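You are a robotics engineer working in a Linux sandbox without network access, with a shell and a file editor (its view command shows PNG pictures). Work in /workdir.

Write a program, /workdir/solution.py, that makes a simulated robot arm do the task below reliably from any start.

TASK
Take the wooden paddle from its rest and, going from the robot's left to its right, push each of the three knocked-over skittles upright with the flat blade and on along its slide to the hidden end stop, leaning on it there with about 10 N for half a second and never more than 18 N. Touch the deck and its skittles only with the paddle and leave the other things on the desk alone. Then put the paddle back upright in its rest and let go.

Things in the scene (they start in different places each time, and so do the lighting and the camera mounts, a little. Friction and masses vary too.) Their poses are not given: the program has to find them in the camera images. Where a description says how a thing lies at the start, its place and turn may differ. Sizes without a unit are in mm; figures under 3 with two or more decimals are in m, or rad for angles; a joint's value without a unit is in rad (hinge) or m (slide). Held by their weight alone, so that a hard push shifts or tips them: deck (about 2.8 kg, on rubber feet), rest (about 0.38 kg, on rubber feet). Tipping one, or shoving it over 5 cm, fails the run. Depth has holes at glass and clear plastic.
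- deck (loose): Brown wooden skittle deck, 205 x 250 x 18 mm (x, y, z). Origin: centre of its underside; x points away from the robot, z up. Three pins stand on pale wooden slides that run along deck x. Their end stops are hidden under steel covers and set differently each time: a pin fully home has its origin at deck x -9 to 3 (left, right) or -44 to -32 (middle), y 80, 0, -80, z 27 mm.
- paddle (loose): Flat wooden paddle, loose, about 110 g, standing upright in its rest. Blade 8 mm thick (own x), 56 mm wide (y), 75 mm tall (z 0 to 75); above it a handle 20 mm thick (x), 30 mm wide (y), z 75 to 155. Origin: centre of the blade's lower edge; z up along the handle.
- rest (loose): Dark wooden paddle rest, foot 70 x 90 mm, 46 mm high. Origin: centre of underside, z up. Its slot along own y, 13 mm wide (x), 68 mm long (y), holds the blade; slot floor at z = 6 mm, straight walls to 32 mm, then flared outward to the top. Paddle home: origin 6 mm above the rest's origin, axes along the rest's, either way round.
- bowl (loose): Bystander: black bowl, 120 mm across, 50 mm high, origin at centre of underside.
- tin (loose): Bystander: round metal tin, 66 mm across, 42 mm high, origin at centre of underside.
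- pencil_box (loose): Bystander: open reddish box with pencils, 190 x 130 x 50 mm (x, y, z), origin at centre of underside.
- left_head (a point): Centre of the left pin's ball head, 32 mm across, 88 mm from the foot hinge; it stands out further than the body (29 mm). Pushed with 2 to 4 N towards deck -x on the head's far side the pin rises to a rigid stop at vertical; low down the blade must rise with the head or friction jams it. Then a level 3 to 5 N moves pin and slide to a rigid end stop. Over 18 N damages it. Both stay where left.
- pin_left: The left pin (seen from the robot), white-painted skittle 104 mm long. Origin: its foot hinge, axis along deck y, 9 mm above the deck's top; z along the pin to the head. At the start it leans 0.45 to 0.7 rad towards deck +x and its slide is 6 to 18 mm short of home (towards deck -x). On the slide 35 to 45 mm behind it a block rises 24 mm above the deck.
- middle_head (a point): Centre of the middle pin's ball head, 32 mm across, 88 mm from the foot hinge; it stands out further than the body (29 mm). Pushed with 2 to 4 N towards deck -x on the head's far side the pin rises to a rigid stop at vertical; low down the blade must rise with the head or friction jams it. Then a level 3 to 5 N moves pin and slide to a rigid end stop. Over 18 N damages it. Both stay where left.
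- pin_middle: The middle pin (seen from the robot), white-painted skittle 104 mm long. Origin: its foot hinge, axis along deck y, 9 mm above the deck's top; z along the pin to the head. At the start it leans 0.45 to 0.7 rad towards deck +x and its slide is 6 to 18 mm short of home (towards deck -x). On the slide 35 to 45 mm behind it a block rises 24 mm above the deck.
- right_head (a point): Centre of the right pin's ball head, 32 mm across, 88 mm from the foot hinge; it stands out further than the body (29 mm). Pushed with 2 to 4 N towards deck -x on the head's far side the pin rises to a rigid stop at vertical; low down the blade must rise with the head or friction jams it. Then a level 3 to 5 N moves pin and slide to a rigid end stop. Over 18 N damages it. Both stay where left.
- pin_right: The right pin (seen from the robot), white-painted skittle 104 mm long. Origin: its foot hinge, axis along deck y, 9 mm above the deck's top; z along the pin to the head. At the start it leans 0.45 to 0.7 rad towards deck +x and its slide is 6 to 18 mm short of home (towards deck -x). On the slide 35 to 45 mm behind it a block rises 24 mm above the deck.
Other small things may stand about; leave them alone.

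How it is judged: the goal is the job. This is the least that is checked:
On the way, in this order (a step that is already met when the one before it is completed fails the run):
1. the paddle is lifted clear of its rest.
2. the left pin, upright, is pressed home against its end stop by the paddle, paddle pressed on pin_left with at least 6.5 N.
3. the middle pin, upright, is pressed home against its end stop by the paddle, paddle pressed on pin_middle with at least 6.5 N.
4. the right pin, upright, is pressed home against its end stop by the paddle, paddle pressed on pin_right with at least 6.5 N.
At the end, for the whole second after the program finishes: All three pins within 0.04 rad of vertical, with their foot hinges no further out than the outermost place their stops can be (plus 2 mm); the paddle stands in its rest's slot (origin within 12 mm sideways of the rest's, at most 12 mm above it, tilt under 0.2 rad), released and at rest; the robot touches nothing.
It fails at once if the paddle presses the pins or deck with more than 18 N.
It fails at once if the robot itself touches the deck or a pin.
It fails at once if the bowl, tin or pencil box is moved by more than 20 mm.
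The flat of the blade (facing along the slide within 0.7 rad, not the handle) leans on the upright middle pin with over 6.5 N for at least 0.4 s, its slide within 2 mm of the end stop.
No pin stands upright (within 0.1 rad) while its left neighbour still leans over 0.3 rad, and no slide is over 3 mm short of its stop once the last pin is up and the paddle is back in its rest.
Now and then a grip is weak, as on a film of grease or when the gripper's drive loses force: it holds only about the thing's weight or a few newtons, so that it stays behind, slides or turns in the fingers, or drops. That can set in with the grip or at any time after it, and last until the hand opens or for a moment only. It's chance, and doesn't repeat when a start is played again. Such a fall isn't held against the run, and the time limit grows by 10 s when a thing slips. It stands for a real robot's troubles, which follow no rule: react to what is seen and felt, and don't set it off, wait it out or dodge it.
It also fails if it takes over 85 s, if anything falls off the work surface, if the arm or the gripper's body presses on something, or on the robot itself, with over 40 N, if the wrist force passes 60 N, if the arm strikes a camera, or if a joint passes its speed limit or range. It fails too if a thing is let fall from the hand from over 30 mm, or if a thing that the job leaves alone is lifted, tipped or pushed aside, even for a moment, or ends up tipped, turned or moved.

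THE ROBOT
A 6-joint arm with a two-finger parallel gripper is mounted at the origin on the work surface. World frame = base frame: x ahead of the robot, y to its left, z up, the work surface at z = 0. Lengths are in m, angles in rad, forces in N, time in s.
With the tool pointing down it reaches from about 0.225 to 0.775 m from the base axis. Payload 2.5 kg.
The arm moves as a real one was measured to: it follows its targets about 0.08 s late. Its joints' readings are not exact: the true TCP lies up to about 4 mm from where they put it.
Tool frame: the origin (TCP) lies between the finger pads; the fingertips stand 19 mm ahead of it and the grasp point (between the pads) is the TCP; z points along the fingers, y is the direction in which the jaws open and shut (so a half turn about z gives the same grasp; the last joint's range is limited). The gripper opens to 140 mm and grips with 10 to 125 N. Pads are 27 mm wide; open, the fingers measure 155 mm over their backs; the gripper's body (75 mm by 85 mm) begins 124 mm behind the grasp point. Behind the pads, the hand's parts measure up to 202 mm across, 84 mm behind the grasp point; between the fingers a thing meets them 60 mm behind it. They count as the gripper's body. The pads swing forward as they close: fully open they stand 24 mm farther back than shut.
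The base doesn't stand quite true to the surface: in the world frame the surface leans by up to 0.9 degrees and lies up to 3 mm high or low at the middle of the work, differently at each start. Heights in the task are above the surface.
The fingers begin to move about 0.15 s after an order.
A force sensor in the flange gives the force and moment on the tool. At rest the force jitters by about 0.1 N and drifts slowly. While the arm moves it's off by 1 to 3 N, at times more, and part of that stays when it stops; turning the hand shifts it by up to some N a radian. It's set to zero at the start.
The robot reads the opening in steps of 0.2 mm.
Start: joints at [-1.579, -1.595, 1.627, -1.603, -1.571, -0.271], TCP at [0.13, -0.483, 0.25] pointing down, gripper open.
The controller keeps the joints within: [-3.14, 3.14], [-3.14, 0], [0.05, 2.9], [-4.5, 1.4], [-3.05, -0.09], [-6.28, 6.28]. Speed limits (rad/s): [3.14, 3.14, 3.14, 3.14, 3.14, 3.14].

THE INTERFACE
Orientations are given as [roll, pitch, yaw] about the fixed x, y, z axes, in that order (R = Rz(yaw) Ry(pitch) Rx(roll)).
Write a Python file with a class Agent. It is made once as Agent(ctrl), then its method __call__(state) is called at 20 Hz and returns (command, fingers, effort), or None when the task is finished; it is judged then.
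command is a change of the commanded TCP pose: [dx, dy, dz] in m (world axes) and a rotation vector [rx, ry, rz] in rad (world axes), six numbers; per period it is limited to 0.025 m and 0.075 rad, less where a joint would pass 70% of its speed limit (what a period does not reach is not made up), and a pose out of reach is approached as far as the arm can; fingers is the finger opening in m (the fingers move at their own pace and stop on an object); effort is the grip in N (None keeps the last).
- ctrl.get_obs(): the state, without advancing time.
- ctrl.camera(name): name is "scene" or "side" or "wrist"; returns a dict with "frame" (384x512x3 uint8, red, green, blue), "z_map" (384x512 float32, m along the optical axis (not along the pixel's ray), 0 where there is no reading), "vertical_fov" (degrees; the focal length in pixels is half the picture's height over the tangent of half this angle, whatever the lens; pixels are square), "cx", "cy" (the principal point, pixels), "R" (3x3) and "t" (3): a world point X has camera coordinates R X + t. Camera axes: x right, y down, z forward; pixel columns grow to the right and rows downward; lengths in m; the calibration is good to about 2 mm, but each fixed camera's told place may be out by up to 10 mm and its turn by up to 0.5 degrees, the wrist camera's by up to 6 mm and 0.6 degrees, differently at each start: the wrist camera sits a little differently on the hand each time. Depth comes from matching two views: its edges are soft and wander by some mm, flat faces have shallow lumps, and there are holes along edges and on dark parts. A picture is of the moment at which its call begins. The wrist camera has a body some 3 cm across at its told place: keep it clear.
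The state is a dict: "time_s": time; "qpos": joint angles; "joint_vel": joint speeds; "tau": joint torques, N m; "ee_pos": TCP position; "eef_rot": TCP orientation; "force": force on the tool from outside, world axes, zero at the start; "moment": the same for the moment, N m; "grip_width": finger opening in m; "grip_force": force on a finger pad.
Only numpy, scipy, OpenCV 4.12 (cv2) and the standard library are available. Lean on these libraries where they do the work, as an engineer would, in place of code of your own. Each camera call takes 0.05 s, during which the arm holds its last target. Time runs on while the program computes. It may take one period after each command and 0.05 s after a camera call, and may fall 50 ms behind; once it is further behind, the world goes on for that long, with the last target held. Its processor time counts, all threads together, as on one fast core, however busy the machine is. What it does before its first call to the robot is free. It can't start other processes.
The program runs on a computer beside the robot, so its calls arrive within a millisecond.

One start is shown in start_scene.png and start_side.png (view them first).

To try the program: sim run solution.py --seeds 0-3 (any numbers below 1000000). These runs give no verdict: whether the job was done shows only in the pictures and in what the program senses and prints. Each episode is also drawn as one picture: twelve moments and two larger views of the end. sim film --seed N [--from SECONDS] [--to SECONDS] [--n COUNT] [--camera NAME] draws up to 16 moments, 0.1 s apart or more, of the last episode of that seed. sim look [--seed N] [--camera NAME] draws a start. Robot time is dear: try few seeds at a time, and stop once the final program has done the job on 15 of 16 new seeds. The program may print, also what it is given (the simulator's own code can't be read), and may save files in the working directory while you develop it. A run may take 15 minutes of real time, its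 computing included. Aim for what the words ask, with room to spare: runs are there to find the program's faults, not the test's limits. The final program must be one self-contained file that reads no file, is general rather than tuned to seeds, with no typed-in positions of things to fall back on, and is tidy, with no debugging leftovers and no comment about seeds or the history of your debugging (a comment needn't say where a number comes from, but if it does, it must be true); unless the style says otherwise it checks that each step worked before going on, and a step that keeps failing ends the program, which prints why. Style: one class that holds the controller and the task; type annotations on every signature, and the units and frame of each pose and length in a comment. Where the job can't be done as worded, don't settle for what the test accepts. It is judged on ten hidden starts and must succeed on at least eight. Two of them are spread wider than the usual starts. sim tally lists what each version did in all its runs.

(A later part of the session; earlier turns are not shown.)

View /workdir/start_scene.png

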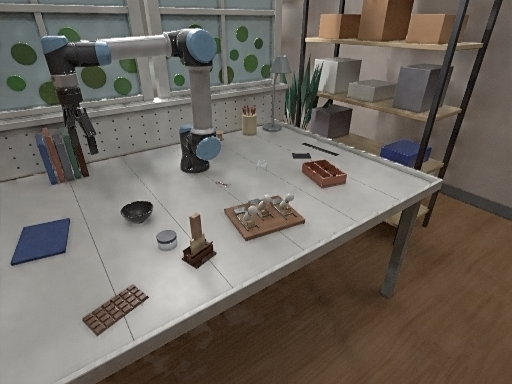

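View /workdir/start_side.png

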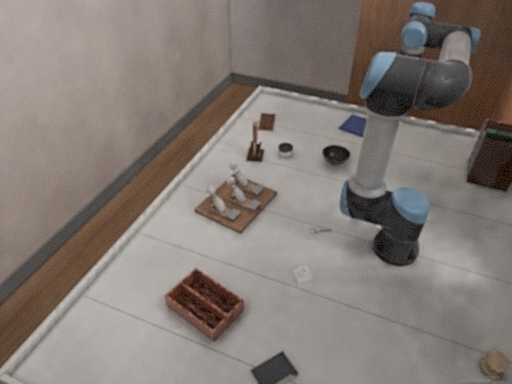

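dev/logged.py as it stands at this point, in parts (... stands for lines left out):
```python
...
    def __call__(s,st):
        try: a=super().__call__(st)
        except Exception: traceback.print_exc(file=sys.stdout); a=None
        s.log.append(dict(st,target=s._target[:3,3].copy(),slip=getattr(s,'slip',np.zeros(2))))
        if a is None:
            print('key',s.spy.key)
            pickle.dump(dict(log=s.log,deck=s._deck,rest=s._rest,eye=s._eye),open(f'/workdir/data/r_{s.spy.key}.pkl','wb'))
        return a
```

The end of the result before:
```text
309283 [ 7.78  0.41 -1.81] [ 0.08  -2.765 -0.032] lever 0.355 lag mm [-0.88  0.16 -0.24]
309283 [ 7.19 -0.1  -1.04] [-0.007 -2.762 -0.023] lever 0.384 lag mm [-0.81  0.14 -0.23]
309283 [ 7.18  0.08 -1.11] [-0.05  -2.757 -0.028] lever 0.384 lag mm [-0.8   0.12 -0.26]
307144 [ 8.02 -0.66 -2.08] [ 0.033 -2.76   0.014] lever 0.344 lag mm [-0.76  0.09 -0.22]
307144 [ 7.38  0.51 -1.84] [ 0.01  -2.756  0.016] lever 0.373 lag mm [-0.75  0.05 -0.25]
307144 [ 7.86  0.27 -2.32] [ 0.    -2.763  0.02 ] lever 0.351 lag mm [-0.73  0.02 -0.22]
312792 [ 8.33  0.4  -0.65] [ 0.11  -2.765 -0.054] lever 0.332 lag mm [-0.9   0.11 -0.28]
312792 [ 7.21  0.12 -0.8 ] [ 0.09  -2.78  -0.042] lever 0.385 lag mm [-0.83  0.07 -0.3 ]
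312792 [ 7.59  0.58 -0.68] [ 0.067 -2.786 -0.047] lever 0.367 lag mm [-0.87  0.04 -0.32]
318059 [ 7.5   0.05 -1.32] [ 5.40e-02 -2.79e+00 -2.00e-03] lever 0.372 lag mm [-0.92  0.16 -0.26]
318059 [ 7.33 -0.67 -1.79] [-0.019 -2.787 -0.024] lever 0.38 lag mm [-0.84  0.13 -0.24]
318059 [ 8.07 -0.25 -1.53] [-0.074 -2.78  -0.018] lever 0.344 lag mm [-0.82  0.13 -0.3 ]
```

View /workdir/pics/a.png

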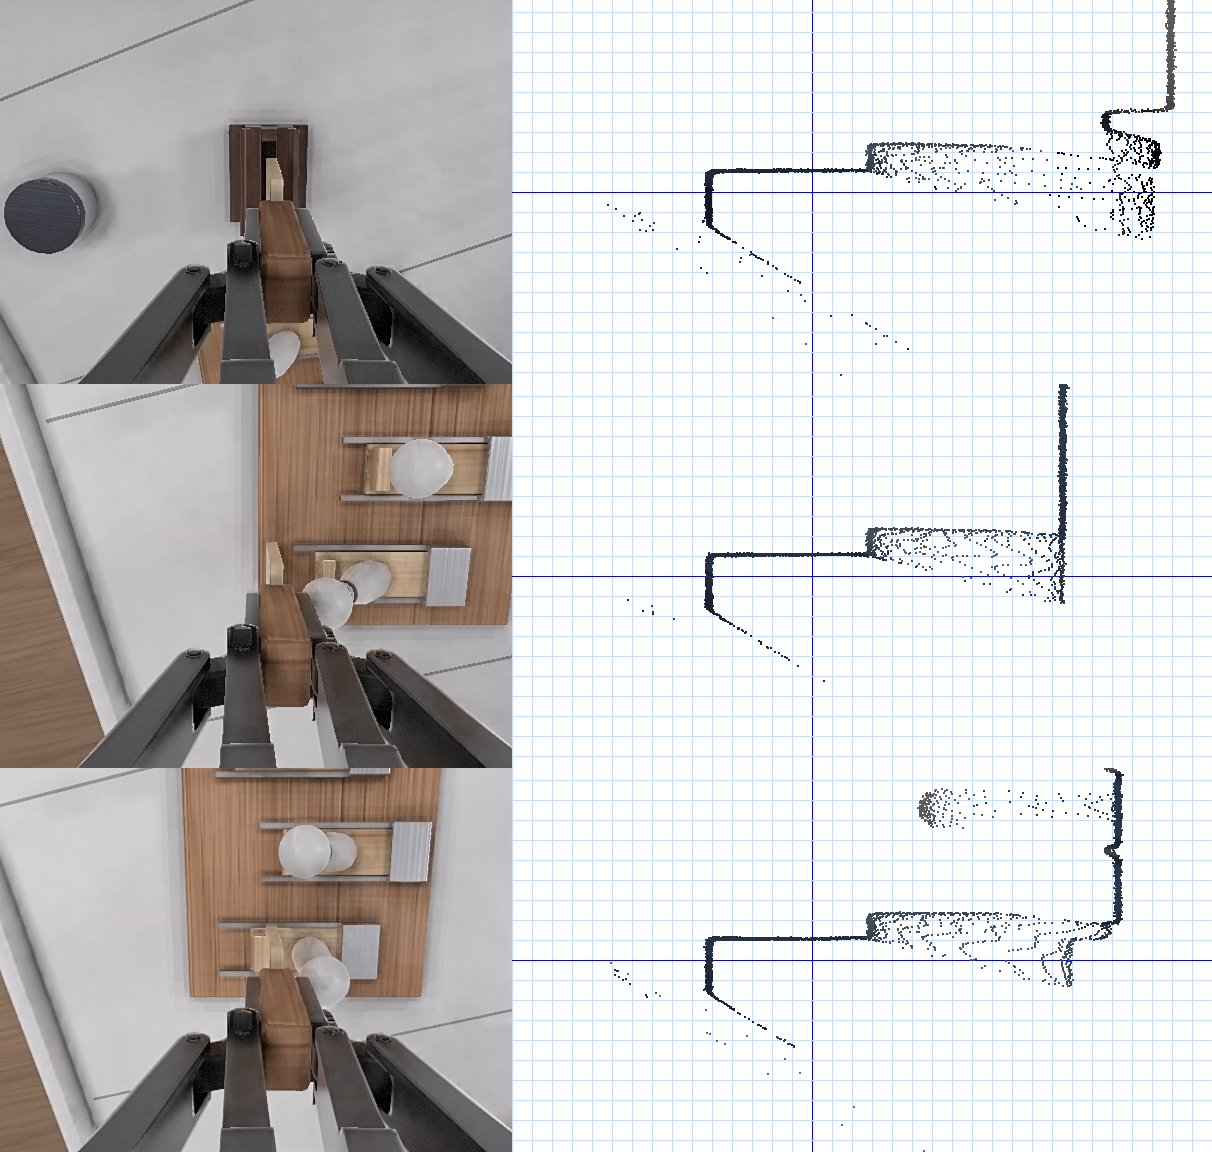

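```bash
cd /workdir; cp solution.py dev/v1_solution.py; cat > solution.py <<'E'
"""Stand three skittles up with a paddle, press them home, and put the paddle back.

Lengths are in m, angles in rad, forces in N, times in s. A pose is a 4x4 matrix that takes
points from the thing's own frame to the world frame, unless its comment names another frame.
A "height" is measured from the work surface. The paddle and its rest are the same either way
round; their frames are chosen with x pointing away from the robot.
"""
from itertools import product
from typing import Any, Generator, Optional, Sequence

import cv2
import numpy as np
from scipy import ndimage
from scipy.optimize import least_squares
from scipy.spatial import cKDTree
from scipy.spatial.transform import Rotation

Array = np.ndarray
Action = tuple[Array, float, float]  # TCP step (m and rad, world), opening (m), grip (N)
Steps = Generator[Action, None, Any]  # a piece of the task, run one control period at a time


class Agent:
    """The controller and the task, written as a generator that yields one action per period.

    A step that is disturbed (a slip, an unexpected touch, a failed check) raises
    InterruptedError; the task then secures the paddle and tries the step again.
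    RuntimeError ends the program.
    """

    PERIOD = 0.05  # s
    MAX_SETBACKS = 6  # in a row, without a pin getting home

    # Hand. Lengths in m, tool frame.
    SENSOR_Z = -0.312  # the point about which the moment is reported
    WRIST_Z = -0.325  # where the last two joint axes meet
    FINGERTIP_Z, PAD_EDGE_X = 0.019, 0.013
    SEEN_TIP_Z = -0.0123  # where the fully open pads end in the depth picture
    WIDE, READY, LOOSE = 0.14, 0.052, 0.04  # m, finger openings
    GRIP = 80.0  # N
    FLIGHT_Z = 0.28  # m, world: TCP level at which a hanging paddle clears the pins

    # Paddle. Lengths in m, paddle frame; blade and handle as boxes (centre, half size).
    PADDLE = np.array([[0, 0, 0.0375, 0.004, 0.028, 0.0375], [0, 0, 0.115, 0.010, 0.015, 0.040]])
    PADDLE_LENGTH = 0.155
    # Pose of the TCP in the paddle frame: a deep grasp with the jaws across the handle's flats,
    # so that the push is carried by the pads' faces and not by friction.
    GRASP = np.array([[0, -1, 0, 0], [-1, 0, 0, 0], [0, 0, -1, 0.103], [0, 0, 0, 1.0]])
    CARRY_HEIGHT = 0.056  # m, of the blade's edge: just over the rest
    CARRY_SPEED = 0.13  # m/s

    # Rest. Lengths in m, rest frame.
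    SLOT_FLOOR, REST_TOP = 0.006, 0.046
    RIDGE_HALF_SIZE = np.array([0.023, 0.044])  # of the two ridges beside the slot, together

    # Deck and pins. Lengths in m, deck frame.
    DECK_SIZE = np.array([0.205, 0.250, 0.018])
    PIN_NAMES = ("left", "middle", "right")
    PIN_Y = (0.08, 0.0, -0.08)
    HOME_X = ((-0.009, 0.003), (-0.044, -0.032), (-0.009, 0.003))  # a hinge at its end stop
    HINGE_Z, FITTINGS_TOP, BLOCK_TOP = 0.027, 0.03, 0.042
    PIN_LENGTH, HEAD_RADIUS = 0.088, 0.016  # hinge to head centre; ball
    STANDOFF = 0.020  # along x, from a head's centre to the origin of a paddle that touches it

    # Push.
    CONTACT_Z = 0.046  # m, paddle frame: where the upright head meets the blade
    LEAN_FORCE, ABORT_FORCE = 10.0, 14.0  # N
    LEAN_TIME = 0.55  # s
    RAISE_SPEED = 0.03  # m/s
    LEAN_GAIN = 0.0012  # m/s per N short of LEAN_FORCE

    # Height map of the desk. Lengths in m, world.
    CELL, MAP_CORNER, MAP_SHAPE = 0.004, np.array([0.0, -1.0]), (250, 500)

    def __init__(self, ctrl: Any) -> None:
        self._ctrl = ctrl
        self._state = ctrl.get_obs()
        self._target = self._tcp()  # commanded TCP pose
        self._opening = self.WIDE  # m, commanded; 0 while gripping
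        self._eye = np.eye(4)  # pose of the wrist camera in the tool frame
        self._surface = np.zeros(3)  # the work surface is z = a x + b y + c (m, world)
        self._desk = np.zeros(self.MAP_SHAPE)  # m, heights of all but the paddle, rest and pins
        self._seen = np.zeros(self.MAP_SHAPE, bool)  # cells that the wrist camera has seen
        self._deck = np.eye(4)  # pose
        self._rest = np.eye(4)  # pose
        self._heads = np.zeros((3, 3))  # m, deck frame: centres of the pins' heads
        self._hinges = np.zeros(3)  # m, deck frame: x of the pins' hinges
        self._pressed = [False] * 3  # which pins have been pressed home and seen to be there
        self._grip = np.linalg.inv(self.GRASP)  # pose of the paddle in the tool frame
        self._grip_width = 0.0  # m, when the grip was last measured
        self._grip_pixels = np.empty(0, int)  # wrist camera pixels that then showed the paddle
        self._grip_depths = np.empty(0)  # m, their depths along the optical axis
        self._firm = False  # no sign of a weak grip since the fingers closed
        self._paddle_points = self._box_points(self.PADDLE, 0.005)  # m, paddle frame
        self._script = self._task()

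    def __call__(self, state: dict[str, Any]) -> Optional[Action]:
        self._state = state
        try:
            return next(self._script, None)
        except (RuntimeError, InterruptedError) as reason:
            self._say(f"giving up: {reason}")
            return None

    def _say(self, message: str) -> None:
        print(f"[{self._state['time_s']:5.1f} s] {message}")

    # ------------------------------------------------------------------ the job

    def _task(self) -> Steps:
        self._calibrate_wrist_camera()
        pins_hint, paddle_hint, far_view = self._survey()
        deck_view = yield from self._inspect_deck(pins_hint)
        rest_view = yield from self._inspect_rest(paddle_hint)
        self._map_desk(np.vstack([deck_view, rest_view]), far_view)
        setbacks = 0
        while True:
            try:
                yield from self._secure_paddle()
                while not all(self._pressed):
                    yield from self._send_pin_home(self._pressed.index(False))
                    setbacks = 0
                yield from self._put_back()
                return
            except InterruptedError as trouble:
                setbacks += 1
                if setbacks > self.MAX_SETBACKS:
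                    raise RuntimeError(f"{trouble} ({setbacks} setbacks in a row)") from trouble
                self._say(f"{trouble}; recovering")

    def _send_pin_home(self, pin: int) -> Steps:
        """Raise one pin, lean on it at its end stop, back off and check the result."""
        name = self.PIN_NAMES[pin]
        if self._over_slot():
            yield from self._lift_clear()
        path = self._push_path(pin)
        start = self._deck @ self._pose([path[-1, 0], self.PIN_Y[pin], path[-1, 1]])
        yield from self._carry_to(start, self.CARRY_HEIGHT)
        yield from self._move(self._tcp_for(start), 0.08, watch=True)
        try:
            force = yield from self._push(pin, path)
        except InterruptedError:
            yield from self._back_off(0.008)
            raise
        felt_x = self._heads[pin, 0]  # m, deck frame
        yield from self._back_off(0.02)
        self._check_grip(watch=True)
        head = self._fit_head(self._view(), pin)
        if head is None:
            raise InterruptedError(f"the {name} pin cannot be seen")
        self._note_head(pin, head)
        if not (head[0] < min(self.HOME_X[pin][1] + 0.004, felt_x + 0.008)
                and head[2] > self.HINGE_Z + self.PIN_LENGTH - 0.004):
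            raise InterruptedError(f"the {name} pin stopped short of home")
        self._pressed[pin] = True
        self._say(f"{name} pin leant on with {force:.1f} N; head at deck x {head[0] * 1e3:.1f} mm")

    def _push_path(self, pin: int) -> Array:
        """The path of the paddle's origin as rows of (x, z) (m, deck frame), its start last."""
        step = 0.001  # m
        head_x = np.arange(self.HOME_X[pin][0] - 0.014, self._heads[pin, 0] + 0.012, step)
        overhang = np.maximum(np.minimum(head_x, self._heads[pin, 0]) - self._hinges[pin], 0)
        slope = np.tan(np.arcsin(np.minimum(overhang / self.PIN_LENGTH, 0.7)))
        # Climbing a little more steeply than the head makes friction help instead of jam.
        z = self.HINGE_Z + self.PIN_LENGTH - self.CONTACT_Z - np.cumsum(1.15 * slope) * step
        x = head_x + self.STANDOFF
        start = self._deck @ self._pose([x[-1], self.PIN_Y[pin], z[-1]])
        gap = self._clearance(self._apply(start, self._paddle_points), self._desk)  # m
        return np.c_[x, z + np.clip(0.01 - gap, 0, 0.025)]

    def _push(self, pin: int, path: Array) -> Steps:
        """Follow `path` (m, deck frame) to the end stop and lean there. Returns the force (N)."""
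        name = self.PIN_NAMES[pin]
        slow_x = self.HOME_X[pin][1] + self.STANDOFF + 0.004  # m, deck frame: a stop may be near
        zero = yield from self._tare()
        x, leant = path[-1, 0], 0.0  # m, deck frame; s
        for tick in range(300):
            force = self._blade_force(zero) @ self._deck[:3, 0]
            leant = leant + self.PERIOD if abs(force - self.LEAN_FORCE) < 1.0 else 0.0
            if leant > self.LEAN_TIME:
                return force
            if force > self.ABORT_FORCE or np.linalg.norm((self._wrench() - zero)[:3]) > 16.0:
                raise InterruptedError(f"the {name} pin resists too hard")
            if x < path[0, 0]:
                raise InterruptedError(f"no end stop felt behind the {name} pin")
            speed = self.LEAN_GAIN * (self.LEAN_FORCE - force)
            if x > slow_x and force < 6.0:
                speed = min(self.RAISE_SPEED, 0.006 * (tick + 1))
            x -= speed * self.PERIOD
            paddle = self._deck @ self._pose([x, self.PIN_Y[pin], np.interp(x, *path.T)])
            yield self._command(self._tcp_for(paddle))
            if force > 1.0:
                self._note_head(pin, np.array([x - self.STANDOFF, *self._heads[pin, 1:]]))
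            self._check_grip(watch=tick % 4 == 3 and force < 8.0)
        raise InterruptedError(f"no steady force on the {name} pin")

    def _back_off(self, distance: float) -> Steps:
        """Draw the blade `distance` (m) back along deck x."""
        for _ in range(round(distance / 0.002)):
            yield self._command(self._pose(0.002 * self._deck[:3, 0]) @ self._target)
        yield from self._settle()

    def _lift_clear(self) -> Steps:
        """Draw the paddle straight up out of its rest."""
        clear_z = self._rest[2, 3] + self.REST_TOP + 0.03  # m, world: for the blade's edge
        yield from self._move(self._raised(self._target, clear_z - self._paddle()[2, 3]), 0.07, watch=True)
        yield from self._settle()
        self._check_grip(watch=True)
        self._measure_grip()
        self._say("paddle lifted clear of its rest")

    def _put_back(self) -> Steps:
        """Stand the paddle in its rest, let go and check that it stays upright."""
        if not self._over_slot():
            yield from self._carry_to(self._home(), self.CARRY_HEIGHT)
        yield from self._settle()
        self._update_rest(self._view())
        yield from self._set_down(self._home(), self.REST_TOP)
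        yield from self._release(self.READY)
        yield from self._move(self._raised(self._target, 0.11), 0.15)
        yield from self._settle()
        top = self._handle_in_rest(self._view())
        if top is None or np.linalg.norm(top[:2]) > 0.014:
            raise InterruptedError("the paddle does not stand upright in its rest")
        self._say(f"done; the paddle is back, tilted {np.linalg.norm(top[:2]) / top[2]:.2f} rad")

    # ------------------------------------------------------------------ holding the paddle

    def _secure_paddle(self) -> Steps:
        """From any state, get a firm, straight and deep hold on the paddle."""
        for _ in range(6):
            yield from self._settle()
            if not self._measure_grip():
                yield from self._fetch_paddle()
                continue
            self._update_heads(self._view())
            error = self.GRASP @ self._grip  # pose of the paddle in its ideal frame
            if self._firm and self._turn(error) < 0.06 and np.linalg.norm(error[:3, 3]) < 0.008:
                return
            yield from self._regrip()
        raise RuntimeError("no proper hold on the paddle can be had")

    def _fetch_paddle(self) -> Steps:
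        """With an empty hand, find the paddle and close the fingers on it."""
        here = self._target[:2, 3]  # m, world
        yield from self._move(self._raised(self._target, max(0.0, 0.23 - self._target[2, 3])), 0.2)
        if self._opening < self.WIDE:
            yield from self._fingers(self.WIDE)
        # m, world: TCP positions to look from
        for xy, z in ((here, 0.23), (here, 0.36), (self._deck[:2, 3], 0.36), (self._rest[:2, 3], 0.3)):
            view = yield from self._look_at(xy, z)
            self._update_heads(view)
            top = self._handle_in_rest(view)
            if top is not None:
                yield from self._grasp_in_rest(top[0])
                return
            paddle = self._find_loose_paddle(view)
            if paddle is not None:
                yield from self._pick_up(paddle)
                return
        raise RuntimeError("the paddle cannot be found")

    def _grasp_in_rest(self, top_x: float) -> Steps:
        """Grasp the paddle in its rest, its handle's top being at `top_x` (m, rest frame)."""
        around = self._home() @ self._pose([top_x * 0.8, 0, 0]) @ self.GRASP
        self._opening = self.READY
        yield from self._fly_to(self._raised(around, 0.085))
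        yield from self._move(around, 0.1)
        # A paddle that leans in the slot is nudged upright before the fingers close.
        centred = self._home() @ self._pose([np.clip(top_x, -0.001, 0.001), 0, 0]) @ self.GRASP
        yield from self._move(centred, 0.05)
        yield from self._close_on(self._home())

    def _close_on(self, paddle: Array) -> Steps:
        """Close the fingers on the paddle, expected at pose `paddle`."""
        yield from self._fingers(0.0)
        self._grip = np.linalg.inv(self._target) @ paddle
        self._grip_width = self._state["grip_width"]
        self._firm = self._state["grip_force"] > self.GRIP / 2

    def _release(self, opening: float) -> Steps:
        """Let go, by a hair at first so that the paddle settles, then to `opening` (m)."""
        yield from self._fingers(self._state["grip_width"] + 0.003)
        yield from self._fingers(opening)

    def _regrip(self) -> Steps:
        """Stand the paddle on something, open the fingers and take hold of it afresh."""
        paddle = self._paddle()
        if self._turn(self.GRASP @ self._grip) > 0.7 or paddle[2, 2] < np.cos(0.7):
            yield from self._stow_paddle()
            return
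        relief = self._relief()
        gap = self._clearance(self._apply(paddle, self._paddle_points), relief)  # m
        if self._over_slot():
            standing = self._home()
            yield from self._set_down(standing, self.REST_TOP)
        elif gap < 0.008 and not self._firm:
            standing = self._level_pose(paddle[:3, 3] - [0, 0, max(gap, 0)], self._yaw(paddle))
        else:
            standing = self._free_spot(self._level_pose(paddle[:3, 3], self._yaw(paddle)))
            yield from self._carry_to(standing, 0.015)
            yield from self._set_down(standing, 0.015)
        yield from self._release(self.LOOSE)
        grasp = standing @ self.GRASP
        gap = self._clearance(self._apply(grasp, self._hand_points(self.LOOSE)), relief)
        yield from self._move(self._raised(grasp, np.clip(0.008 - gap, 0, 0.06)), 0.07)
        yield from self._close_on(standing)
        self._say("paddle gripped afresh")

    def _pick_up(self, paddle: Array) -> Steps:
        """Grasp the paddle that stands or lies loose at pose `paddle`."""
        self._say(f"picking the paddle up at {paddle[:3, 3].round(3)} m")
        grasp = self._choose_grasp(paddle)
        self._opening = self.READY
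        yield from self._fly_to(grasp @ self._pose([0, 0, -0.08]))
        yield from self._move(grasp @ self._pose([0, 0, -0.015]), 0.1)
        yield from self._move(grasp, 0.03)
        yield from self._close_on(paddle)
        if paddle[2, 2] < np.cos(0.1) and self._measure_grip():
            yield from self._stow_paddle()

    def _choose_grasp(self, paddle: Array) -> Array:
        """A clear TCP pose on the handle, if possible one from which the paddle can be stowed."""
        relief, hand = self._relief(), self._hand_points(self.READY)
        usable = []
        # The hand slants away from the handle's axis, with its camera on the blade's side.
        for slant, z, bite, quarter in product(np.radians([0, 45, 35, 60, 75, 90]),
                                               (0.103, 0.12, 0.135), (0.005, 0.002), range(4)):
            # m: z is along the handle, and bite is how far the pads reach past its axis.
            back = self.FINGERTIP_Z + (self.PAD_EDGE_X * np.cos(slant) - bite) / np.sin(slant) if slant else 0.0
            hold = (self._level_pose([0, 0, z - self.GRASP[2, 3]], quarter * np.pi / 2) @ self.GRASP
                    @ self._pose([0, 0, 0], Rotation.from_euler("y", -slant)) @ self._pose([0, 0, -back]))
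            approach = [paddle @ hold @ self._pose([0, 0, -gap]) for gap in (0, 0.02, 0.04, 0.08)]
            if all(self._can_reach(tcp) and self._clearance(self._apply(tcp, hand), relief) > 0.0035
                   for tcp in approach):
                standard = not slant and abs(self._hand_angles(approach[0])[0]) < np.pi / 2 and quarter % 2 == 0
                usable.append((self._stow_pose(np.linalg.inv(hold), relief) is None, not standard, approach[0]))
        if not usable:
            raise RuntimeError("the paddle lies where the hand cannot get at it")
        return min(usable, key=lambda option: option[:2])[2]

    def _stow_pose(self, grip: Array, relief: Array) -> Optional[Array]:
        """A home pose that the paddle can be brought to when held at `grip` (tool frame)."""
        options = []
        for yaw in (0, np.pi):
            home = self._home() @ self._level_pose([0, 0, 0], yaw)
            tcp = home @ np.linalg.inv(grip)
            hand = self._apply(tcp, self._hand_points(self.READY))
            if (self._can_reach(tcp) and self._can_reach(tcp @ self._pose([0, 0, -0.06]))
                    and self._clearance(hand, relief) > 0.01):
                options.append((abs(self._hand_angles(tcp)[0]), home))
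        return min(options, key=lambda option: option[0])[1] if options else None

    def _stow_paddle(self) -> Steps:
        """Leave a paddle that is held askew in its rest, or else flat where it is easy to grasp."""
        goal, hover = self._stow_pose(self._grip, self._relief()), self.REST_TOP + 0.005
        if goal is None:
            position = self._paddle()[:3, 3]
            handle_to_robot = (self._level_pose(position, np.arctan2(position[1], position[0]))
                               @ self._pose([0, 0, 0], Rotation.from_euler("y", -np.pi / 2)))
            rolls = [handle_to_robot @ self._level_pose([0, 0, 0], k * np.pi / 2) for k in range(4)]
            goal, hover = self._free_spot(min(rolls, key=lambda roll: self._tcp_for(roll)[2, 2])), 0.015
        yield from self._fly_to(self._tcp_for(self._raised(goal, hover)))
        yield from self._set_down(goal, hover)
        yield from self._release(self.READY)
        yield from self._move(self._target @ self._pose([0, 0, -0.06]), 0.15)

    def _free_spot(self, paddle: Array) -> Array:
        """The nearest pose on the bare desk for the held paddle, turned as in pose `paddle`."""
        relief = self._relief()
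        taken = ndimage.binary_dilation((relief > 0) | ~self._seen, iterations=2)
        hand = self._hand_points(self.READY)
        shifts = np.array(list(product(np.arange(-0.3, 0.3, 0.015), repeat=2)))  # m, world
        for shift in shifts[np.argsort(np.linalg.norm(shifts, axis=1))]:
            spot = self._pose([*shift, 0]) @ paddle
            points = self._apply(spot, self._paddle_points)
            if taken[self._cells(points)].any():
                continue
            spot = self._raised(spot, -self._heights(points).min())
            tcp = self._tcp_for(spot)
            holds = [tcp, spot @ self.GRASP] if spot[2, 2] > 0.9 else [tcp]
            if all(self._can_reach(hold) and self._clearance(self._apply(hold, hand), relief) > 0.001
                   for hold in holds):
                return spot
        raise RuntimeError("there is no free place to put the paddle down")

    def _set_down(self, goal: Array, hover: float) -> Steps:
        """Lower the paddle to pose `goal`, feeling its way over the last `hover` (m)."""
        yield from self._settle()
        if not self._measure_grip():
            raise InterruptedError("the paddle has left the hand")
        left = np.clip(self._paddle()[2, 3] - goal[2, 3], 0, hover)  # m, still to go down
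        yield from self._move(self._tcp_for(self._raised(goal, left)), 0.08, watch=True)
        zero = yield from self._tare()
        for tick in range(200):
            force = (self._wrench() - zero)[:3]
            if left < -0.003 or force[2] > (2.5 if left < 0.006 else 7.0):
                break
            # m/s, world: give way sideways so that the slot's flare can guide the blade in.
            sideways = 0.004 * (force[:2] - np.clip(force[:2], -1.5, 1.5))
            down = np.interp(left, [0.002, 0.008], [0.005, 0.016]) * np.interp(force[2], [2, 5], [1, 0.1])
            left -= down * self.PERIOD
            yield self._command(self._pose(np.r_[sideways, -down] * self.PERIOD) @ self._target)
            self._check_grip(watch=tick % 6 == 5 and left > 0.008)
        for _ in range(10):  # take the load off, so that the paddle does not spring when let go
            if (self._wrench() - zero)[2] < 2.0:
                break
            yield self._command(self._raised(self._target, 0.0001))
        if self._measure_grip() and self._paddle()[2, 3] > goal[2, 3] + 0.007:
            yield from self._move(self._raised(self._target, hover - left), 0.05)
            raise InterruptedError("the paddle met something on the way down")

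    def _carry_to(self, goal: Array, height: float) -> Steps:
        """Carry the paddle upright round the far side of the pins to above pose `goal`.

        Its edge stays at `height` (m) unless something is in the way, so that a paddle that
        slips has only a short way to fall.
        """
        to_deck = np.linalg.inv(self._deck)
        ends = [(to_deck @ pose)[:2, 3] for pose in (self._paddle(), goal)]  # m, deck frame
        low, high = sorted(y for _, y in ends)
        passed = [x for x, y, _ in self._heads if low - 0.055 < y < high + 0.055]
        stops = []
        if passed and high - low > 0.01:
            lane = max(passed) + self.STANDOFF + 0.012  # m, deck x
            stops = [self._deck @ self._pose([lane, np.clip(y, -0.145, 0.145), 0])
                     for x, y in ends if x < lane - 0.004]
        relief = self._relief()
        for stop in stops + [goal]:
            here = self._paddle()
            level = self._clear_height(here[:2, 3], stop, height, relief)
            rise = level - self._heights(here[None, :3, 3])[0]
            if not -0.015 < rise < 0.003:
                yield from self._move(self._raised(self._target, rise), 0.07, watch=True)
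            stop = self._raised(stop, level - self._heights(stop[None, :3, 3])[0])
            yield from self._move(self._tcp_for(stop), self.CARRY_SPEED, watch=True)

    def _clear_height(self, start: Array, stop: Array, least: float, relief: Array) -> float:
        """Height (m), `least` or more, at which the paddle gets from xy `start` to pose `stop`."""
        paddle = self._raised(stop, -self._heights(stop[None, :3, 3])[0])
        points = np.vstack([self._apply(paddle, self._paddle_points),
                            self._apply(self._tcp_for(paddle), self._hand_points(self._grip_width))])
        way_back = np.r_[start - stop[:2, 3], 0]  # m, world
        length = np.linalg.norm(way_back)
        # The first centimetre is left out: the blade may start right beside a pin.
        shares = np.arange(0, max(length - 0.01, 0.001), 0.008) / max(length, 0.001)
        return max(least, *(0.008 - self._clearance(points + share * way_back, relief) for share in shares))

    def _paddle(self) -> Array:
        """Pose of the held paddle."""
        return self._target @ self._grip

    def _tcp_for(self, paddle: Array) -> Array:
        """The TCP pose that puts the held paddle at pose `paddle`."""
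        return paddle @ np.linalg.inv(self._grip)

    def _home(self) -> Array:
        """Pose of the paddle when it stands in its rest."""
        return self._rest @ self._pose([0, 0, self.SLOT_FLOOR])

    def _over_slot(self) -> bool:
        """Whether the held paddle's blade is in the rest's slot or straight above it."""
        paddle = np.linalg.inv(self._rest) @ self._paddle()  # rest frame
        return bool((np.abs(paddle[:2, 3]) < [0.008, 0.012]).all() and paddle[0, 0] > np.cos(0.3))

    def _measure_grip(self) -> bool:
        """Measure how the paddle sits between the fingers; False if the hand is empty."""
        self._grip_width = self._state["grip_width"]
        if self._opening > 0 or self._grip_width < 0.006:
            return False
        picture = self._ctrl.camera("wrist")
        points, pixels = self._camera_points(picture, 0.04)
        points = self._apply(self._eye, points)  # m, tool frame
        between = self._within(points, [0, 0, 0.055], [0.12, 0.007, 0.117])
        points, pixels = points[between], pixels[between]
        # The pads square the paddle up, leaving it free to slide and turn only in their plane.
        axis = int(np.abs(self._grip[1, :2]).argmax())  # the paddle's axis along the jaws
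        jaws = np.array([0, np.sign(self._grip[1, axis]), 0])
        turn = Rotation.align_vectors(jaws, self._grip[:3, axis])[0]
        last = self._pose(self._grip[:3, 3] * [1, 0, 1], turn * Rotation.from_matrix(self._grip[:3, :3]))
        guesses = [last]
        near_jaws = points[np.abs(points[:, 0]) < 0.04]
        if len(near_jaws) > 100 and not self._firm:
            top = np.median(near_jaws[near_jaws[:, 2] < np.percentile(near_jaws[:, 2], 5) + 0.006], axis=0)
            guesses += [self._pose(top * [1, 0, 1], Rotation.from_euler("y", tilt) * Rotation.from_matrix(last[:3, :3]))
                        @ self._pose([0, 0, -self.PADDLE_LENGTH]) for tilt in (0, -0.35, 0.35)]
        fits = [self._fit_paddle(points, guess, (1 - axis, 2, 3 + axis)) for guess in guesses]
        grip, on_paddle = max(fits, key=lambda fit: fit[1].sum())
        self._grip = grip if on_paddle.sum() > 200 else last
        self._grip_pixels = pixels[on_paddle]
        self._grip_depths = picture["z_map"].ravel()[self._grip_pixels]
        return True

    def _check_grip(self, watch: bool) -> None:
        """Interrupt the step if the paddle is felt, or with `watch` seen, to move in the hand."""
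        if self._opening > 0:
            return
        trouble = None
        if abs(self._state["grip_width"] - self._grip_width) > (0.002 if self._firm else 0.006):
            trouble = "the fingers have moved on the paddle"
        elif self._firm and self._state["grip_force"] < self.GRIP / 2:
            trouble = "the grip has lost its force"
        elif watch and len(self._grip_pixels):
            depths = self._ctrl.camera("wrist")["z_map"].ravel()[self._grip_pixels]
            if np.percentile(np.abs(depths - self._grip_depths), 75) > (0.0035 if self._firm else 0.012):
                trouble = "the paddle has slipped"
        if trouble:
            self._firm = False
            raise InterruptedError(trouble)

    # ------------------------------------------------------------------ motion and force

    def _command(self, pose: Array) -> Action:
        """The action that moves the commanded TCP to `pose`."""
        turn = Rotation.from_matrix(pose[:3, :3] @ self._target[:3, :3].T).as_rotvec()
        step = np.r_[pose[:3, 3] - self._target[:3, 3], turn]
        self._target = pose
        return step, self._opening, self.GRIP

    def _move(self, goal: Array, speed: float, watch: bool = False) -> Steps:
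        """Move the TCP smoothly to pose `goal` at a peak `speed` (m/s), stopping at a bump.

        With `watch`, a picture after every step checks that the paddle has not slipped.
        """
        start, zero = self._target, self._state["force"]
        shift = goal[:3, 3] - start[:3, 3]
        angles = self._hand_angles(start)
        turn = self._hand_angles(goal) - angles
        distance, angle = np.linalg.norm(shift), np.linalg.norm(turn)
        if distance < 0.0003 and angle < 0.003:
            return
        period = self.PERIOD * (2 if watch else 1)
        cruise = max(distance / speed, angle / 0.06 * period)  # s, were it all at peak speed
        ramp = np.hanning(round(min(0.5, 2 * cruise + 0.15) / period) + 2)[1:-1]
        profile = np.convolve(np.ones(int(np.ceil(cruise / period))), ramp)
        for share in np.cumsum(profile) / profile.sum():
            before = self._target
            rotation = self._hand_rotation(angles + share * turn)
            yield self._command(self._pose(start[:3, 3] + share * shift, rotation))
            # Turning the hand shifts the force reading, so the limit grows with the turn.
            if np.linalg.norm(self._state["force"] - zero) > 12.0 + 10.0 * share * angle:
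                yield self._command(before)
                yield self._command(self._pose(-0.003 * shift / max(distance, 0.003)) @ before)
                raise InterruptedError("the hand has bumped into something")
            self._check_grip(watch)

    def _fly_to(self, goal: Array) -> Steps:
        """Move the TCP to pose `goal`; a long way is gone high up, with the hand pointing down."""
        start = self._target
        if np.linalg.norm(goal[:2, 3] - start[:2, 3]) > 0.06 or min(start[2, 2], goal[2, 2]) > -0.99 \
                or max(start[2, 2], goal[2, 2]) > -0.99:
            high = [self._raised(pose, self.FLIGHT_Z - pose[2, 3]) for pose in (start, goal)]
            level = [self._pose(pose[:3, 3], self._hand_rotation(self._hand_angles(pose) * [1, 0, 0]))
                     for pose in high]
            for waypoint in (high[0], *level, high[1]):
                yield from self._move(waypoint, 0.25)
        yield from self._move(goal, 0.2)

    def _can_reach(self, tcp: Array) -> bool:
        """Whether pose `tcp` keeps the hand pointing downwards and the wrist well within reach."""
        wrist = tcp @ [0, 0, self.WRIST_Z, 1]  # m, world
        return bool(tcp[2, 2] < -np.cos(1.07) and 0.27 < np.hypot(wrist[0], wrist[1]) < 0.765)

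    @staticmethod
    def _hand_rotation(angles: Array) -> Rotation:
        """Orientation from (yaw, pitch, roll) (rad); zero is down with the camera to the right."""
        return Rotation.from_euler("ZYX", angles + [-np.pi / 2, 0, np.pi])

    @staticmethod
    def _hand_angles(pose: Array) -> Array:
        """Inverse of _hand_rotation. Moving in these angles never winds the last joint up."""
        angles = Rotation.from_matrix(pose[:3, :3]).as_euler("ZYX") - [-np.pi / 2, 0, np.pi]
        return (angles + np.pi) % (2 * np.pi) - np.pi

    def _settle(self) -> Steps:
        """Wait until the arm has caught up with its target."""
        for _ in range(10):
            yield self._command(self._target)
            lag = np.linalg.norm(self._state["ee_pos"] - self._target[:3, 3])  # m
            if lag < 0.0002:
                return
        if lag > 0.004:
            self._target = self._tcp()
            raise InterruptedError("the arm has not reached its target")

    def _fingers(self, opening: float) -> Steps:
        """Order the fingers to `opening` (m) and wait until they stop."""
        self._opening = opening
        widths = []
        while len(widths) < 7 or (np.ptp(widths[-3:]) > 0.0003 and len(widths) < 50):
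            yield self._command(self._target)
            widths.append(self._state["grip_width"])

    def _wrench(self) -> Array:
        """Force (N) and moment (N m) on the tool, world axes."""
        return np.r_[self._state["force"], self._state["moment"]]

    def _tare(self) -> Steps:
        """Hold still for a moment. Returns the mean wrench."""
        yield from self._settle()
        samples = []
        for _ in range(3):
            yield self._command(self._target)
            samples.append(self._wrench())
        return np.mean(samples, axis=0)

    def _blade_force(self, zero: Array) -> Array:
        """Sideways force (N, world) on the blade, from the moment since the wrench was `zero`.

        The long lever makes this far less noisy than the force reading.
        """
        contact = (self._grip @ [0, 0, self.CONTACT_Z, 1])[:3]  # m, tool frame
        lever = self._target[:3, :3] @ (contact - [0, 0, self.SENSOR_Z])  # m, world
        return np.cross((self._wrench() - zero)[3:], lever) / (lever @ lever)

    def _tcp(self) -> Array:
        """Measured TCP pose."""
        return self._pose(self._state["ee_pos"], Rotation.from_euler("xyz", self._state["eef_rot"]))

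    # ------------------------------------------------------------------ cameras

    @staticmethod
    def _camera_points(picture: dict[str, Any], roughness: float) -> tuple[Array, Array]:
        """Points (m, camera frame) and their flat pixel indices.

        Smeared edges, where the depth jumps by over `roughness` of itself, are left out.
        """
        depth = picture["z_map"]
        jump = cv2.morphologyEx(depth, cv2.MORPH_GRADIENT, np.ones((3, 3), np.uint8))
        pixels = np.flatnonzero((depth > 0) & (jump < roughness * depth))
        row, column = np.divmod(pixels, depth.shape[1])
        focal = depth.shape[0] / 2 / np.tan(np.radians(picture["vertical_fov"]) / 2)
        rays = np.c_[column - picture["cx"], row - picture["cy"], np.full(len(row), focal)] / focal
        return rays * depth.ravel()[pixels, None], pixels

    def _camera_pose(self, picture: dict[str, Any]) -> Array:
        return np.linalg.inv(self._pose(picture["t"], Rotation.from_matrix(picture["R"])))

    def _calibrate_wrist_camera(self) -> None:
        """Correct the wrist camera's told place so that it sees the open pads where they are."""
        picture = self._ctrl.camera("wrist")
        self._eye = np.linalg.inv(self._tcp()) @ self._camera_pose(picture)
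        points = self._apply(self._eye, self._camera_points(picture, 0.02)[0])  # m, tool frame
        errors = []
        for face_y in np.array([0.5, -0.5]) * self._state["grip_width"]:
            pad = points[self._within(points, [0, face_y, -0.02], [0.025, 0.02, 0.03])]
            if len(pad) < 200:
                self._say("a finger pad cannot be seen; the wrist camera stays uncorrected")
                return
            edge_x = np.percentile(pad[:, 0], 97)
            face = pad[np.abs(pad[:, 0] - edge_x + self.PAD_EDGE_X) < 0.008]
            errors.append([edge_x - self.PAD_EDGE_X, np.median(face[:, 1]) - face_y,
                           np.percentile(pad[:, 2], 99.5) - self.SEEN_TIP_Z])
        self._eye[:3, 3] -= np.mean(errors, axis=0)

    def _view(self) -> Array:
        """What the wrist camera sees beyond the fingertips, as points (m, world)."""
        points = self._apply(self._eye, self._camera_points(self._ctrl.camera("wrist"), 0.025)[0])
        return self._apply(self._tcp(), points[points[:, 2] > self.FINGERTIP_Z + 0.005])

    def _look_at(self, xy: Array, z: float) -> Steps:
        """Bring the TCP, pointing down, to `xy`, `z` (m, world). Returns the view from there."""
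        xy = xy * min(1.0, (0.9 - z / 2) / np.linalg.norm(xy))  # the reach shrinks with height
        yield from self._move(self._pose([*xy, z], self._hand_rotation(np.zeros(3))), 0.4)
        yield from self._settle()
        return self._view()

    def _survey(self) -> tuple[Array, Array, Array]:
        """Rough xy (m, world) of the pins and of the paddle, from the fixed cameras.

        Also returns all that they see in front of the robot: rows of world x, y and height (m).
        """
        views = []
        for name in ("scene", "side"):
            picture = self._ctrl.camera(name)
            points = self._apply(self._camera_pose(picture), self._camera_points(picture, 0.1)[0])
            in_reach = np.hypot(points[:, 0], points[:, 1]) < 0.85
            points = points[in_reach & (points[:, 0] > 0.22) & (np.abs(points[:, 2]) < 0.22)]
            self._fit_surface(points)
            views.append(np.c_[points[:, :2], self._heights(points)])
        view = np.vstack(views)
        paddle = self._densest(view[(view[:, 2] > 0.135) & (view[:, 2] < 0.175), :2], 0.03, "paddle")
        heads = view[(view[:, 2] > 0.07) & (view[:, 2] < 0.125), :2]
        heads = heads[np.linalg.norm(heads - paddle, axis=1) > 0.07]
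        return self._densest(heads, 0.13, "pins"), paddle, view

    @staticmethod
    def _densest(xy: Array, radius: float, name: str) -> Array:
        """Centre (m, world) of the largest group of points `xy` within a `radius` (m)."""
        if len(xy) < 5:
            raise RuntimeError(f"the fixed cameras do not show the {name}")
        groups = cKDTree(xy).query_ball_point(xy[::len(xy) // 200 + 1], radius)
        return xy[max(groups, key=len)].mean(axis=0)

    # ------------------------------------------------------------------ finding the things

    def _inspect_deck(self, hint: Array) -> Steps:
        """Measure the deck and the pins from above `hint` (m, world xy). Returns the view."""
        centre = hint * (1 - 0.035 / np.linalg.norm(hint))  # the heads lean away from the robot
        for z in (0.25, 0.3, 0.35):  # m, world
            view = yield from self._look_at(centre + [0, 0.02], z)
            self._fit_surface(view)
            board = view[np.abs(self._heights(view) - self.DECK_SIZE[2]) < 0.004]
            board = self._largest_patch(board, 0.003, 3)
            if len(board) < 2000:
                continue
            centre, size, yaw = self._rectangle(board[:, :2])
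            self._deck = self._level_pose([*centre, self._surface_z(centre)], yaw)
            heads = [self._fit_head(view, pin) for pin in range(3)]
            if np.abs(size - self.DECK_SIZE[:2]).max() < 0.01 and all(h is not None for h in heads):
                self._heads = np.array(heads)
                rise = np.minimum(self._heads[:, 2] - self.HINGE_Z, self.PIN_LENGTH)  # m
                self._hinges = self._heads[:, 0] - np.sqrt(self.PIN_LENGTH ** 2 - rise ** 2)
                return view
        raise RuntimeError("the deck and its three pins cannot be made out")

    def _fit_head(self, view: Array, pin: int) -> Optional[Array]:
        """Centre (m, deck frame) of a pin's head in `view` (m, world)."""
        points = self._apply(np.linalg.inv(self._deck), view[view[:, 2] > self._deck[2, 3] + 0.08])
        points = points[self._within(points, [0.02, self.PIN_Y[pin], 0.11], [0.09, 0.022, 0.027])]
        if self._opening == 0:
            to_paddle = np.linalg.inv(self._paddle()) @ self._deck
            points = points[self._distance(self._apply(to_paddle, points), self.PADDLE) > 0.006]
        if len(points) < 100:
            return None
        cap = points[points[:, 2] > np.percentile(points[:, 2], 98) - 0.012]
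        fit = least_squares(lambda centre: np.linalg.norm(cap - centre, axis=1) - self.HEAD_RADIUS,
                            np.median(cap, axis=0) - [0, 0, 0.012], loss="cauchy", f_scale=0.001)
        is_ball = np.median(np.abs(fit.fun)) < 0.001 and np.ptp(cap[:, :2], axis=0).min() > 0.014
        return fit.x if is_ball and abs(fit.x[1] - self.PIN_Y[pin]) < 0.006 else None

    def _update_heads(self, view: Array) -> None:
        """Take in whichever heads `view` (m, world) shows."""
        for pin in range(3):
            head = self._fit_head(view, pin)
            if head is not None:
                if head[0] > self._heads[pin, 0] + 0.0025:
                    self._pressed[pin] = False
                self._note_head(pin, head)

    def _note_head(self, pin: int, head: Array) -> None:
        """Record a head's centre (m, deck frame); once upright, the pin takes its hinge along."""
        self._heads[pin] = head
        self._hinges[pin] = min(self._hinges[pin], head[0])

    def _inspect_rest(self, hint: Array) -> Steps:
        """Measure the rest from above `hint` (m, world xy). Returns the view."""
        for z in (0.23, 0.27, 0.31):  # m, world
            view = yield from self._look_at(hint, z)
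            self._fit_surface(view)
            top = self._find_handle_top(view, hint)
            if top is not None:
                hint = top[:2, 3]
                self._rest = self._level_pose([*hint, self._surface_z(hint)], self._yaw(top))
                if self._update_rest(view):
                    return view
        raise RuntimeError("the paddle in its rest cannot be made out")

    def _update_rest(self, view: Array) -> bool:
        """Refine the rest's pose from its ridges, if `view` (m, world) shows their near ends."""
        points = self._apply(np.linalg.inv(self._rest), view)
        on_top = self._within(points, [0, 0, self.REST_TOP - 0.001], [0.036, 0.058, 0.004])
        ridges = view[on_top & (np.abs(points[:, 0]) > 0.012)]
        if len(ridges) < 100:
            return False
        ridges = ridges[cKDTree(ridges).query(ridges, 12)[0][:, -1] < 0.003]
        if len(ridges) < 100:
            return False
        centre, size, yaw = self._rectangle(ridges[:, :2], self._yaw(self._rest))
        missing = self.RIDGE_HALF_SIZE - size / 2  # m; the hand may hide the far ends
        if abs(missing[0]) > 0.003 or not -0.004 < missing[1] < 0.025:
            return False
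        self._rest = self._level_pose([*centre, self._rest[2, 3]], yaw) @ self._pose([0, missing[1], 0])
        return True

    def _find_handle_top(self, view: Array, near: Array) -> Optional[Array]:
        """Pose of a standing paddle's top face in `view` (m, world), close to xy `near` (m)."""
        points = view[self._heights(view) > 0.14]
        points = points[np.linalg.norm(points[:, :2] - near, axis=1) < 0.06]
        if len(points) < 100:
            return None
        face = points[points[:, 2] > np.percentile(points[:, 2], 90) - 0.004]
        centre, size, yaw = self._rectangle(face[:, :2])
        if np.abs(size - [0.018, 0.028]).max() > 0.007:
            return None
        return self._level_pose([*centre, np.median(face[:, 2])], yaw)

    def _handle_in_rest(self, view: Array) -> Optional[Array]:
        """Centre of the handle's top (m, rest frame) if `view` shows the paddle in its slot."""
        top = self._find_handle_top(view, self._rest[:2, 3])
        if top is None:
            return None
        centre = (np.linalg.inv(self._rest) @ top)[:3, 3]
        at_home = [0, 0, self.SLOT_FLOOR + self.PADDLE_LENGTH]
        return centre if self._within(centre[None], at_home, [0.036, 0.015, 0.005])[0] else None

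    def _find_loose_paddle(self, view: Array) -> Optional[Array]:
        """Pose of the paddle among whatever in `view` (m, world) stands out from the map."""
        new = view[self._heights(view) > self._relief()[self._cells(view)] + 0.005]
        patch = self._largest_patch(new, 0.008, 1)
        if len(patch) < 300:
            return None
        centre = patch.mean(axis=0)
        axes = np.linalg.eigh(np.cov(patch.T))[1].T  # shortest first
        top = self._find_handle_top(view, centre[:2])
        guesses = [] if top is None else [self._raised(top, -self.PADDLE_LENGTH)]
        for across, along in product(axes[:2], (axes[2], -axes[2])):
            reach = (patch - centre) @ along
            origin = centre + along * ((reach.min() + reach.max() - self.PADDLE_LENGTH) / 2) - [0, 0, 0.007]
            guesses.append(self._pose(origin, Rotation.from_matrix(np.c_[across, np.cross(along, across), along])))
        fits = [self._fit_paddle(new, guess, range(6)) for guess in guesses]
        paddle, _ = self._fit_paddle(new, max(fits, key=lambda fit: fit[1].sum())[0], range(6))
        local = self._apply(np.linalg.inv(paddle), patch)
        on_paddle = np.abs(self._distance(local, self.PADDLE)) < 0.002
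        if on_paddle.mean() < 0.7 or np.ptp(local[on_paddle, 2]) < 0.07:
            return None
        if paddle[2, 2] < np.cos(0.1):
            return paddle
        return self._level_pose(paddle[:3, 3], self._yaw(paddle))

    def _fit_paddle(self, points: Array, guess: Array, free: Sequence[int]) -> tuple[Array, Array]:
        """Paddle pose that fits `points` (m, the frame of `guess`), and which of them lie on it.

        `free` picks which of x, y, z and the turns about them (paddle frame) may change.
        """
        pivot = np.array([0, 0, self.PADDLE_LENGTH])
        local = self._apply(np.linalg.inv(guess), points)
        near = local[self._distance(local, self.PADDLE) < 0.02]
        near = near[::len(near) // 400 + 1]

        def change(values: Array) -> Array:
            twist = np.zeros(6)  # m; turns as the arc that they sweep at a radius of 0.1 m
            twist[list(free)] = values
            return self._pose(pivot + twist[:3], Rotation.from_rotvec(twist[3:] / 0.1)) @ self._pose(-pivot)

        def misfit(values: Array) -> Array:
            return np.r_[self._distance(self._apply(change(values), near), self.PADDLE), 0.02 * values]

        best = change(least_squares(misfit, np.zeros(len(free)), loss="cauchy", f_scale=0.001,
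                                    max_nfev=25, ftol=1e-4, gtol=None).x)
        on_paddle = np.abs(self._distance(self._apply(best, local), self.PADDLE)) < 0.0015
        return guess @ np.linalg.inv(best), on_paddle

    # ------------------------------------------------------------------ the desk's height map

    def _fit_surface(self, points: Array) -> None:
        """Take the work surface from the lowest broad plane in `points` (m, world)."""
        points = points[np.abs(points[:, 2]) < 0.035][::15]
        design = np.c_[points[:, :2], np.ones(len(points))]
        flat = points[:, 2] < np.percentile(points[:, 2], 30) + 0.008
        for tolerance in (0.006, 0.004, 0.003, 0.003):  # m
            self._surface = np.linalg.lstsq(design[flat], points[flat, 2], rcond=None)[0]
            flat = np.abs(design @ self._surface - points[:, 2]) < tolerance

    def _surface_z(self, xy: Array) -> Array:
        """World z (m) of the work surface at `xy` (m, world)."""
        return xy @ self._surface[:2] + self._surface[2]

    def _heights(self, points: Array) -> Array:
        """Heights (m) of `points` (m, world)."""
        return points[:, 2] - self._surface_z(points[:, :2])

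    def _cells(self, points: Array) -> tuple[Array, ...]:
        """Map indices under `points` (m, world)."""
        cells = ((points[:, :2] - self.MAP_CORNER) / self.CELL).astype(int)
        return tuple(np.clip(cells, 0, np.array(self.MAP_SHAPE) - 1).T)

    def _rasterise(self, points: Array, heights: Array) -> Array:
        """Map of the greatest of `heights` (m) among the `points` (m, world) in each cell."""
        grid = np.zeros(self.MAP_SHAPE)
        np.maximum.at(grid, self._cells(points), heights)
        return grid

    def _map_desk(self, near_view: Array, far_view: Array) -> None:
        """Map what stays put: from the wrist views, and from the survey where they end."""
        self._fit_surface(near_view)
        heights = self._heights(near_view)
        on_deck = self._within(self._apply(np.linalg.inv(self._deck), near_view), [0, 0, 0], [0.108, 0.13, 1])
        on_rest = self._within(self._apply(np.linalg.inv(self._rest), near_view), [0, 0, 0], [0.03, 0.05, 1])
        heights[on_deck] = np.minimum(heights[on_deck], self.FITTINGS_TOP)
        heights[on_rest] = np.minimum(heights[on_rest], self.SLOT_FLOOR)
        near = ndimage.grey_opening(self._rasterise(near_view, heights), 2)
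        self._seen = self._rasterise(near_view, np.ones(len(heights))) > 0
        far = self._rasterise(far_view, far_view[:, 2])
        far[ndimage.binary_dilation(self._seen, iterations=10) | (far < 0.012)] = 0
        self._desk = ndimage.grey_dilation(np.where(near > 0.005, near, far), 3)

    def _relief(self) -> Array:
        """Map of the heights (m) of everything but the paddle, widened by about a cell."""
        boxes = []  # m, deck frame: centre, half size
        for (head_x, y, _), hinge_x in zip(self._heads, self._hinges):
            overhang = np.clip(head_x - hinge_x, 0, self.PIN_LENGTH)
            head_z = self.HINGE_Z + np.sqrt(self.PIN_LENGTH ** 2 - overhang ** 2)
            boxes += [[x, y, z + self.HEAD_RADIUS, self.HEAD_RADIUS, self.HEAD_RADIUS, 0]
                      for x, z in np.linspace([hinge_x, self.HINGE_Z], [head_x, head_z], 6)]
            boxes.append([hinge_x + 0.04, y, self.BLOCK_TOP, 0.005, self.HEAD_RADIUS, 0])
        pins = self._box_points(np.array(boxes), 0.003)
        ridges = self._box_points(np.array([[0, 0, self.REST_TOP, *self.RIDGE_HALF_SIZE, 0]]), 0.0025)
        points = np.vstack([self._apply(self._deck, pins), self._apply(self._rest, ridges)])
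        model = self._rasterise(points, np.r_[pins[:, 2], ridges[:, 2]])
        return np.maximum(self._desk, ndimage.grey_dilation(model, footprint=ndimage.generate_binary_structure(2, 1)))

    def _clearance(self, points: Array, relief: Array) -> float:
        """The least vertical gap (m) between `points` (m, world) and the map `relief`."""
        return float(np.min(self._heights(points) - relief[self._cells(points)]))

    def _hand_points(self, opening: float) -> Array:
        """Points (m, tool frame) that fill the hand at a finger `opening` (m)."""
        fingers = [[0, side * (opening / 2 + 0.005), self.FINGERTIP_Z - 0.034, 0.0135, 0.005, 0.034]
                   for side in (-1, 1)]
        linkage = [0, 0, -0.088, 0.02, opening / 2 + 0.045, 0.038]
        body, wrist = [0, 0, -0.175, 0.04, 0.045, 0.05], [0, 0, -0.3, 0.06, 0.06, 0.075]
        camera = [*self._eye[:3, 3], 0.025, 0.025, 0.025]
        return np.vstack([self._box_points(np.array(fingers), 0.01),
                          self._box_points(np.array([linkage, body, wrist, camera]), 0.025)])

    # ------------------------------------------------------------------ geometry

    @staticmethod
    def _pose(position: Sequence[float], rotation: Optional[Rotation] = None) -> Array:
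        pose = np.eye(4)
        pose[:3, 3] = position
        if rotation is not None:
            pose[:3, :3] = rotation.as_matrix()
        return pose

    def _level_pose(self, position: Sequence[float], yaw: float) -> Array:
        return self._pose(position, Rotation.from_euler("z", yaw))

    def _raised(self, pose: Array, rise: float) -> Array:
        """`pose` shifted by `rise` (m) along world z."""
        return self._pose([0, 0, rise]) @ pose

    @staticmethod
    def _yaw(pose: Array) -> float:
        return float(np.arctan2(pose[1, 0], pose[0, 0]))

    @staticmethod
    def _turn(pose: Array) -> float:
        """The angle (rad) by which `pose` turns."""
        return float(Rotation.from_matrix(pose[:3, :3]).magnitude())

    @staticmethod
    def _apply(pose: Array, points: Array) -> Array:
        return points @ pose[:3, :3].T + pose[:3, 3]

    @staticmethod
    def _within(points: Array, centre: Sequence[float], half_size: Sequence[float]) -> Array:
        """Which of `points` lie in the box at `centre` with `half_size` (m, one frame)."""
        return (np.abs(points - centre) < half_size).all(axis=1)

    @staticmethod
    def _distance(points: Array, boxes: Array) -> Array:
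        """Signed distance (m) from each point to the nearest of `boxes` (centre, half size)."""
        excess = np.abs(points[:, None] - boxes[:, :3]) - boxes[:, 3:]
        outside = np.linalg.norm(np.maximum(excess, 0), axis=2)
        return (outside + np.minimum(excess.max(axis=2), 0)).min(axis=1)

    @staticmethod
    def _box_points(boxes: Array, spacing: float) -> Array:
        """Points at most `spacing` (m) apart that fill `boxes` (m; centre, half size)."""
        grids = [np.meshgrid(*(np.linspace(middle - half, middle + half, int(np.ceil(2 * half / spacing)) + 1)
                               for middle, half in zip(box[:3], box[3:]))) for box in boxes]
        return np.vstack([np.reshape(grid, (3, -1)).T for grid in grids])

    @staticmethod
    def _largest_patch(points: Array, cell: float, width: int) -> Array:
        """The largest patch of `points` (m, world) from above, at least `width` `cell`s (m) wide."""
        if len(points) == 0:
            return points
        cells = tuple(((points[:, :2] - points[:, :2].min(axis=0)) / cell).astype(int).T)
        grid = np.zeros(np.max(cells, axis=1) + 1, bool)
        grid[cells] = True
        labels = ndimage.label(ndimage.binary_opening(grid, np.ones((width, width))))[0][cells]
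        return points[labels == np.bincount(labels[labels > 0], minlength=2).argmax()]

    @staticmethod
    def _rectangle(xy: Array, yaw_hint: Optional[float] = None) -> tuple[Array, Array, float]:
        """Centre (m), size (m) and yaw (rad) of the tightest rectangle round `xy` (m, world).

        Its x axis is the one nearest `yaw_hint`, or else the short side, away from the robot.
        """
        centre, size, degrees = cv2.minAreaRect(xy.astype(np.float32))
        yaws = np.radians(degrees) + np.arange(-2, 2) * np.pi / 2
        if yaw_hint is None:
            score = np.cos(yaws)
            score[int(size[0] < size[1])::2] = -np.inf
        else:
            score = np.cos(yaws - yaw_hint)
        best = score.argmax()
        return np.array(centre), np.roll(size, best % 2), yaws[best]
E
python3 - <<'E'
s=open('dev/logged.py').read()
s=s.replace(",slip=getattr(s,'slip',np.zeros(2))",",slip=np.zeros(2)").replace("eye=s._eye","eye=s._eye,relief=s._relief(),seen=s._seen")
s+='''    def _measure_grip(s):
        r=super()._measure_grip()
        if r:
            o=s.GRASP@s._grip
            s._say(f"   grip {(o[:3,3]*1e3).round(1)} {solution.Rotation.from_matrix(o[:3,:3]).as_rotvec().round(3)} n={len(s._grip_pixels)} w={s._grip_width:.4f} f={s._state['grip_force']:.0f} h={s._heights(s._paddle()[None,:3,3])[0]*1e3:.1f}")
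        return r
    def _clear_height(s,a,b,c,d):
        r=super()._clear_height(a,b,c,d)
        if r>c+.002: s._say(f'   leg raised to {r:.3f} at {(np.linalg.inv(s._deck)@b)[:2,3].round(3)}')
        return r
'''
open('dev/logged.py','w').write(s)
E
rm -rf data/r_*; time sim run dev/logged.py --seeds 6-9
```

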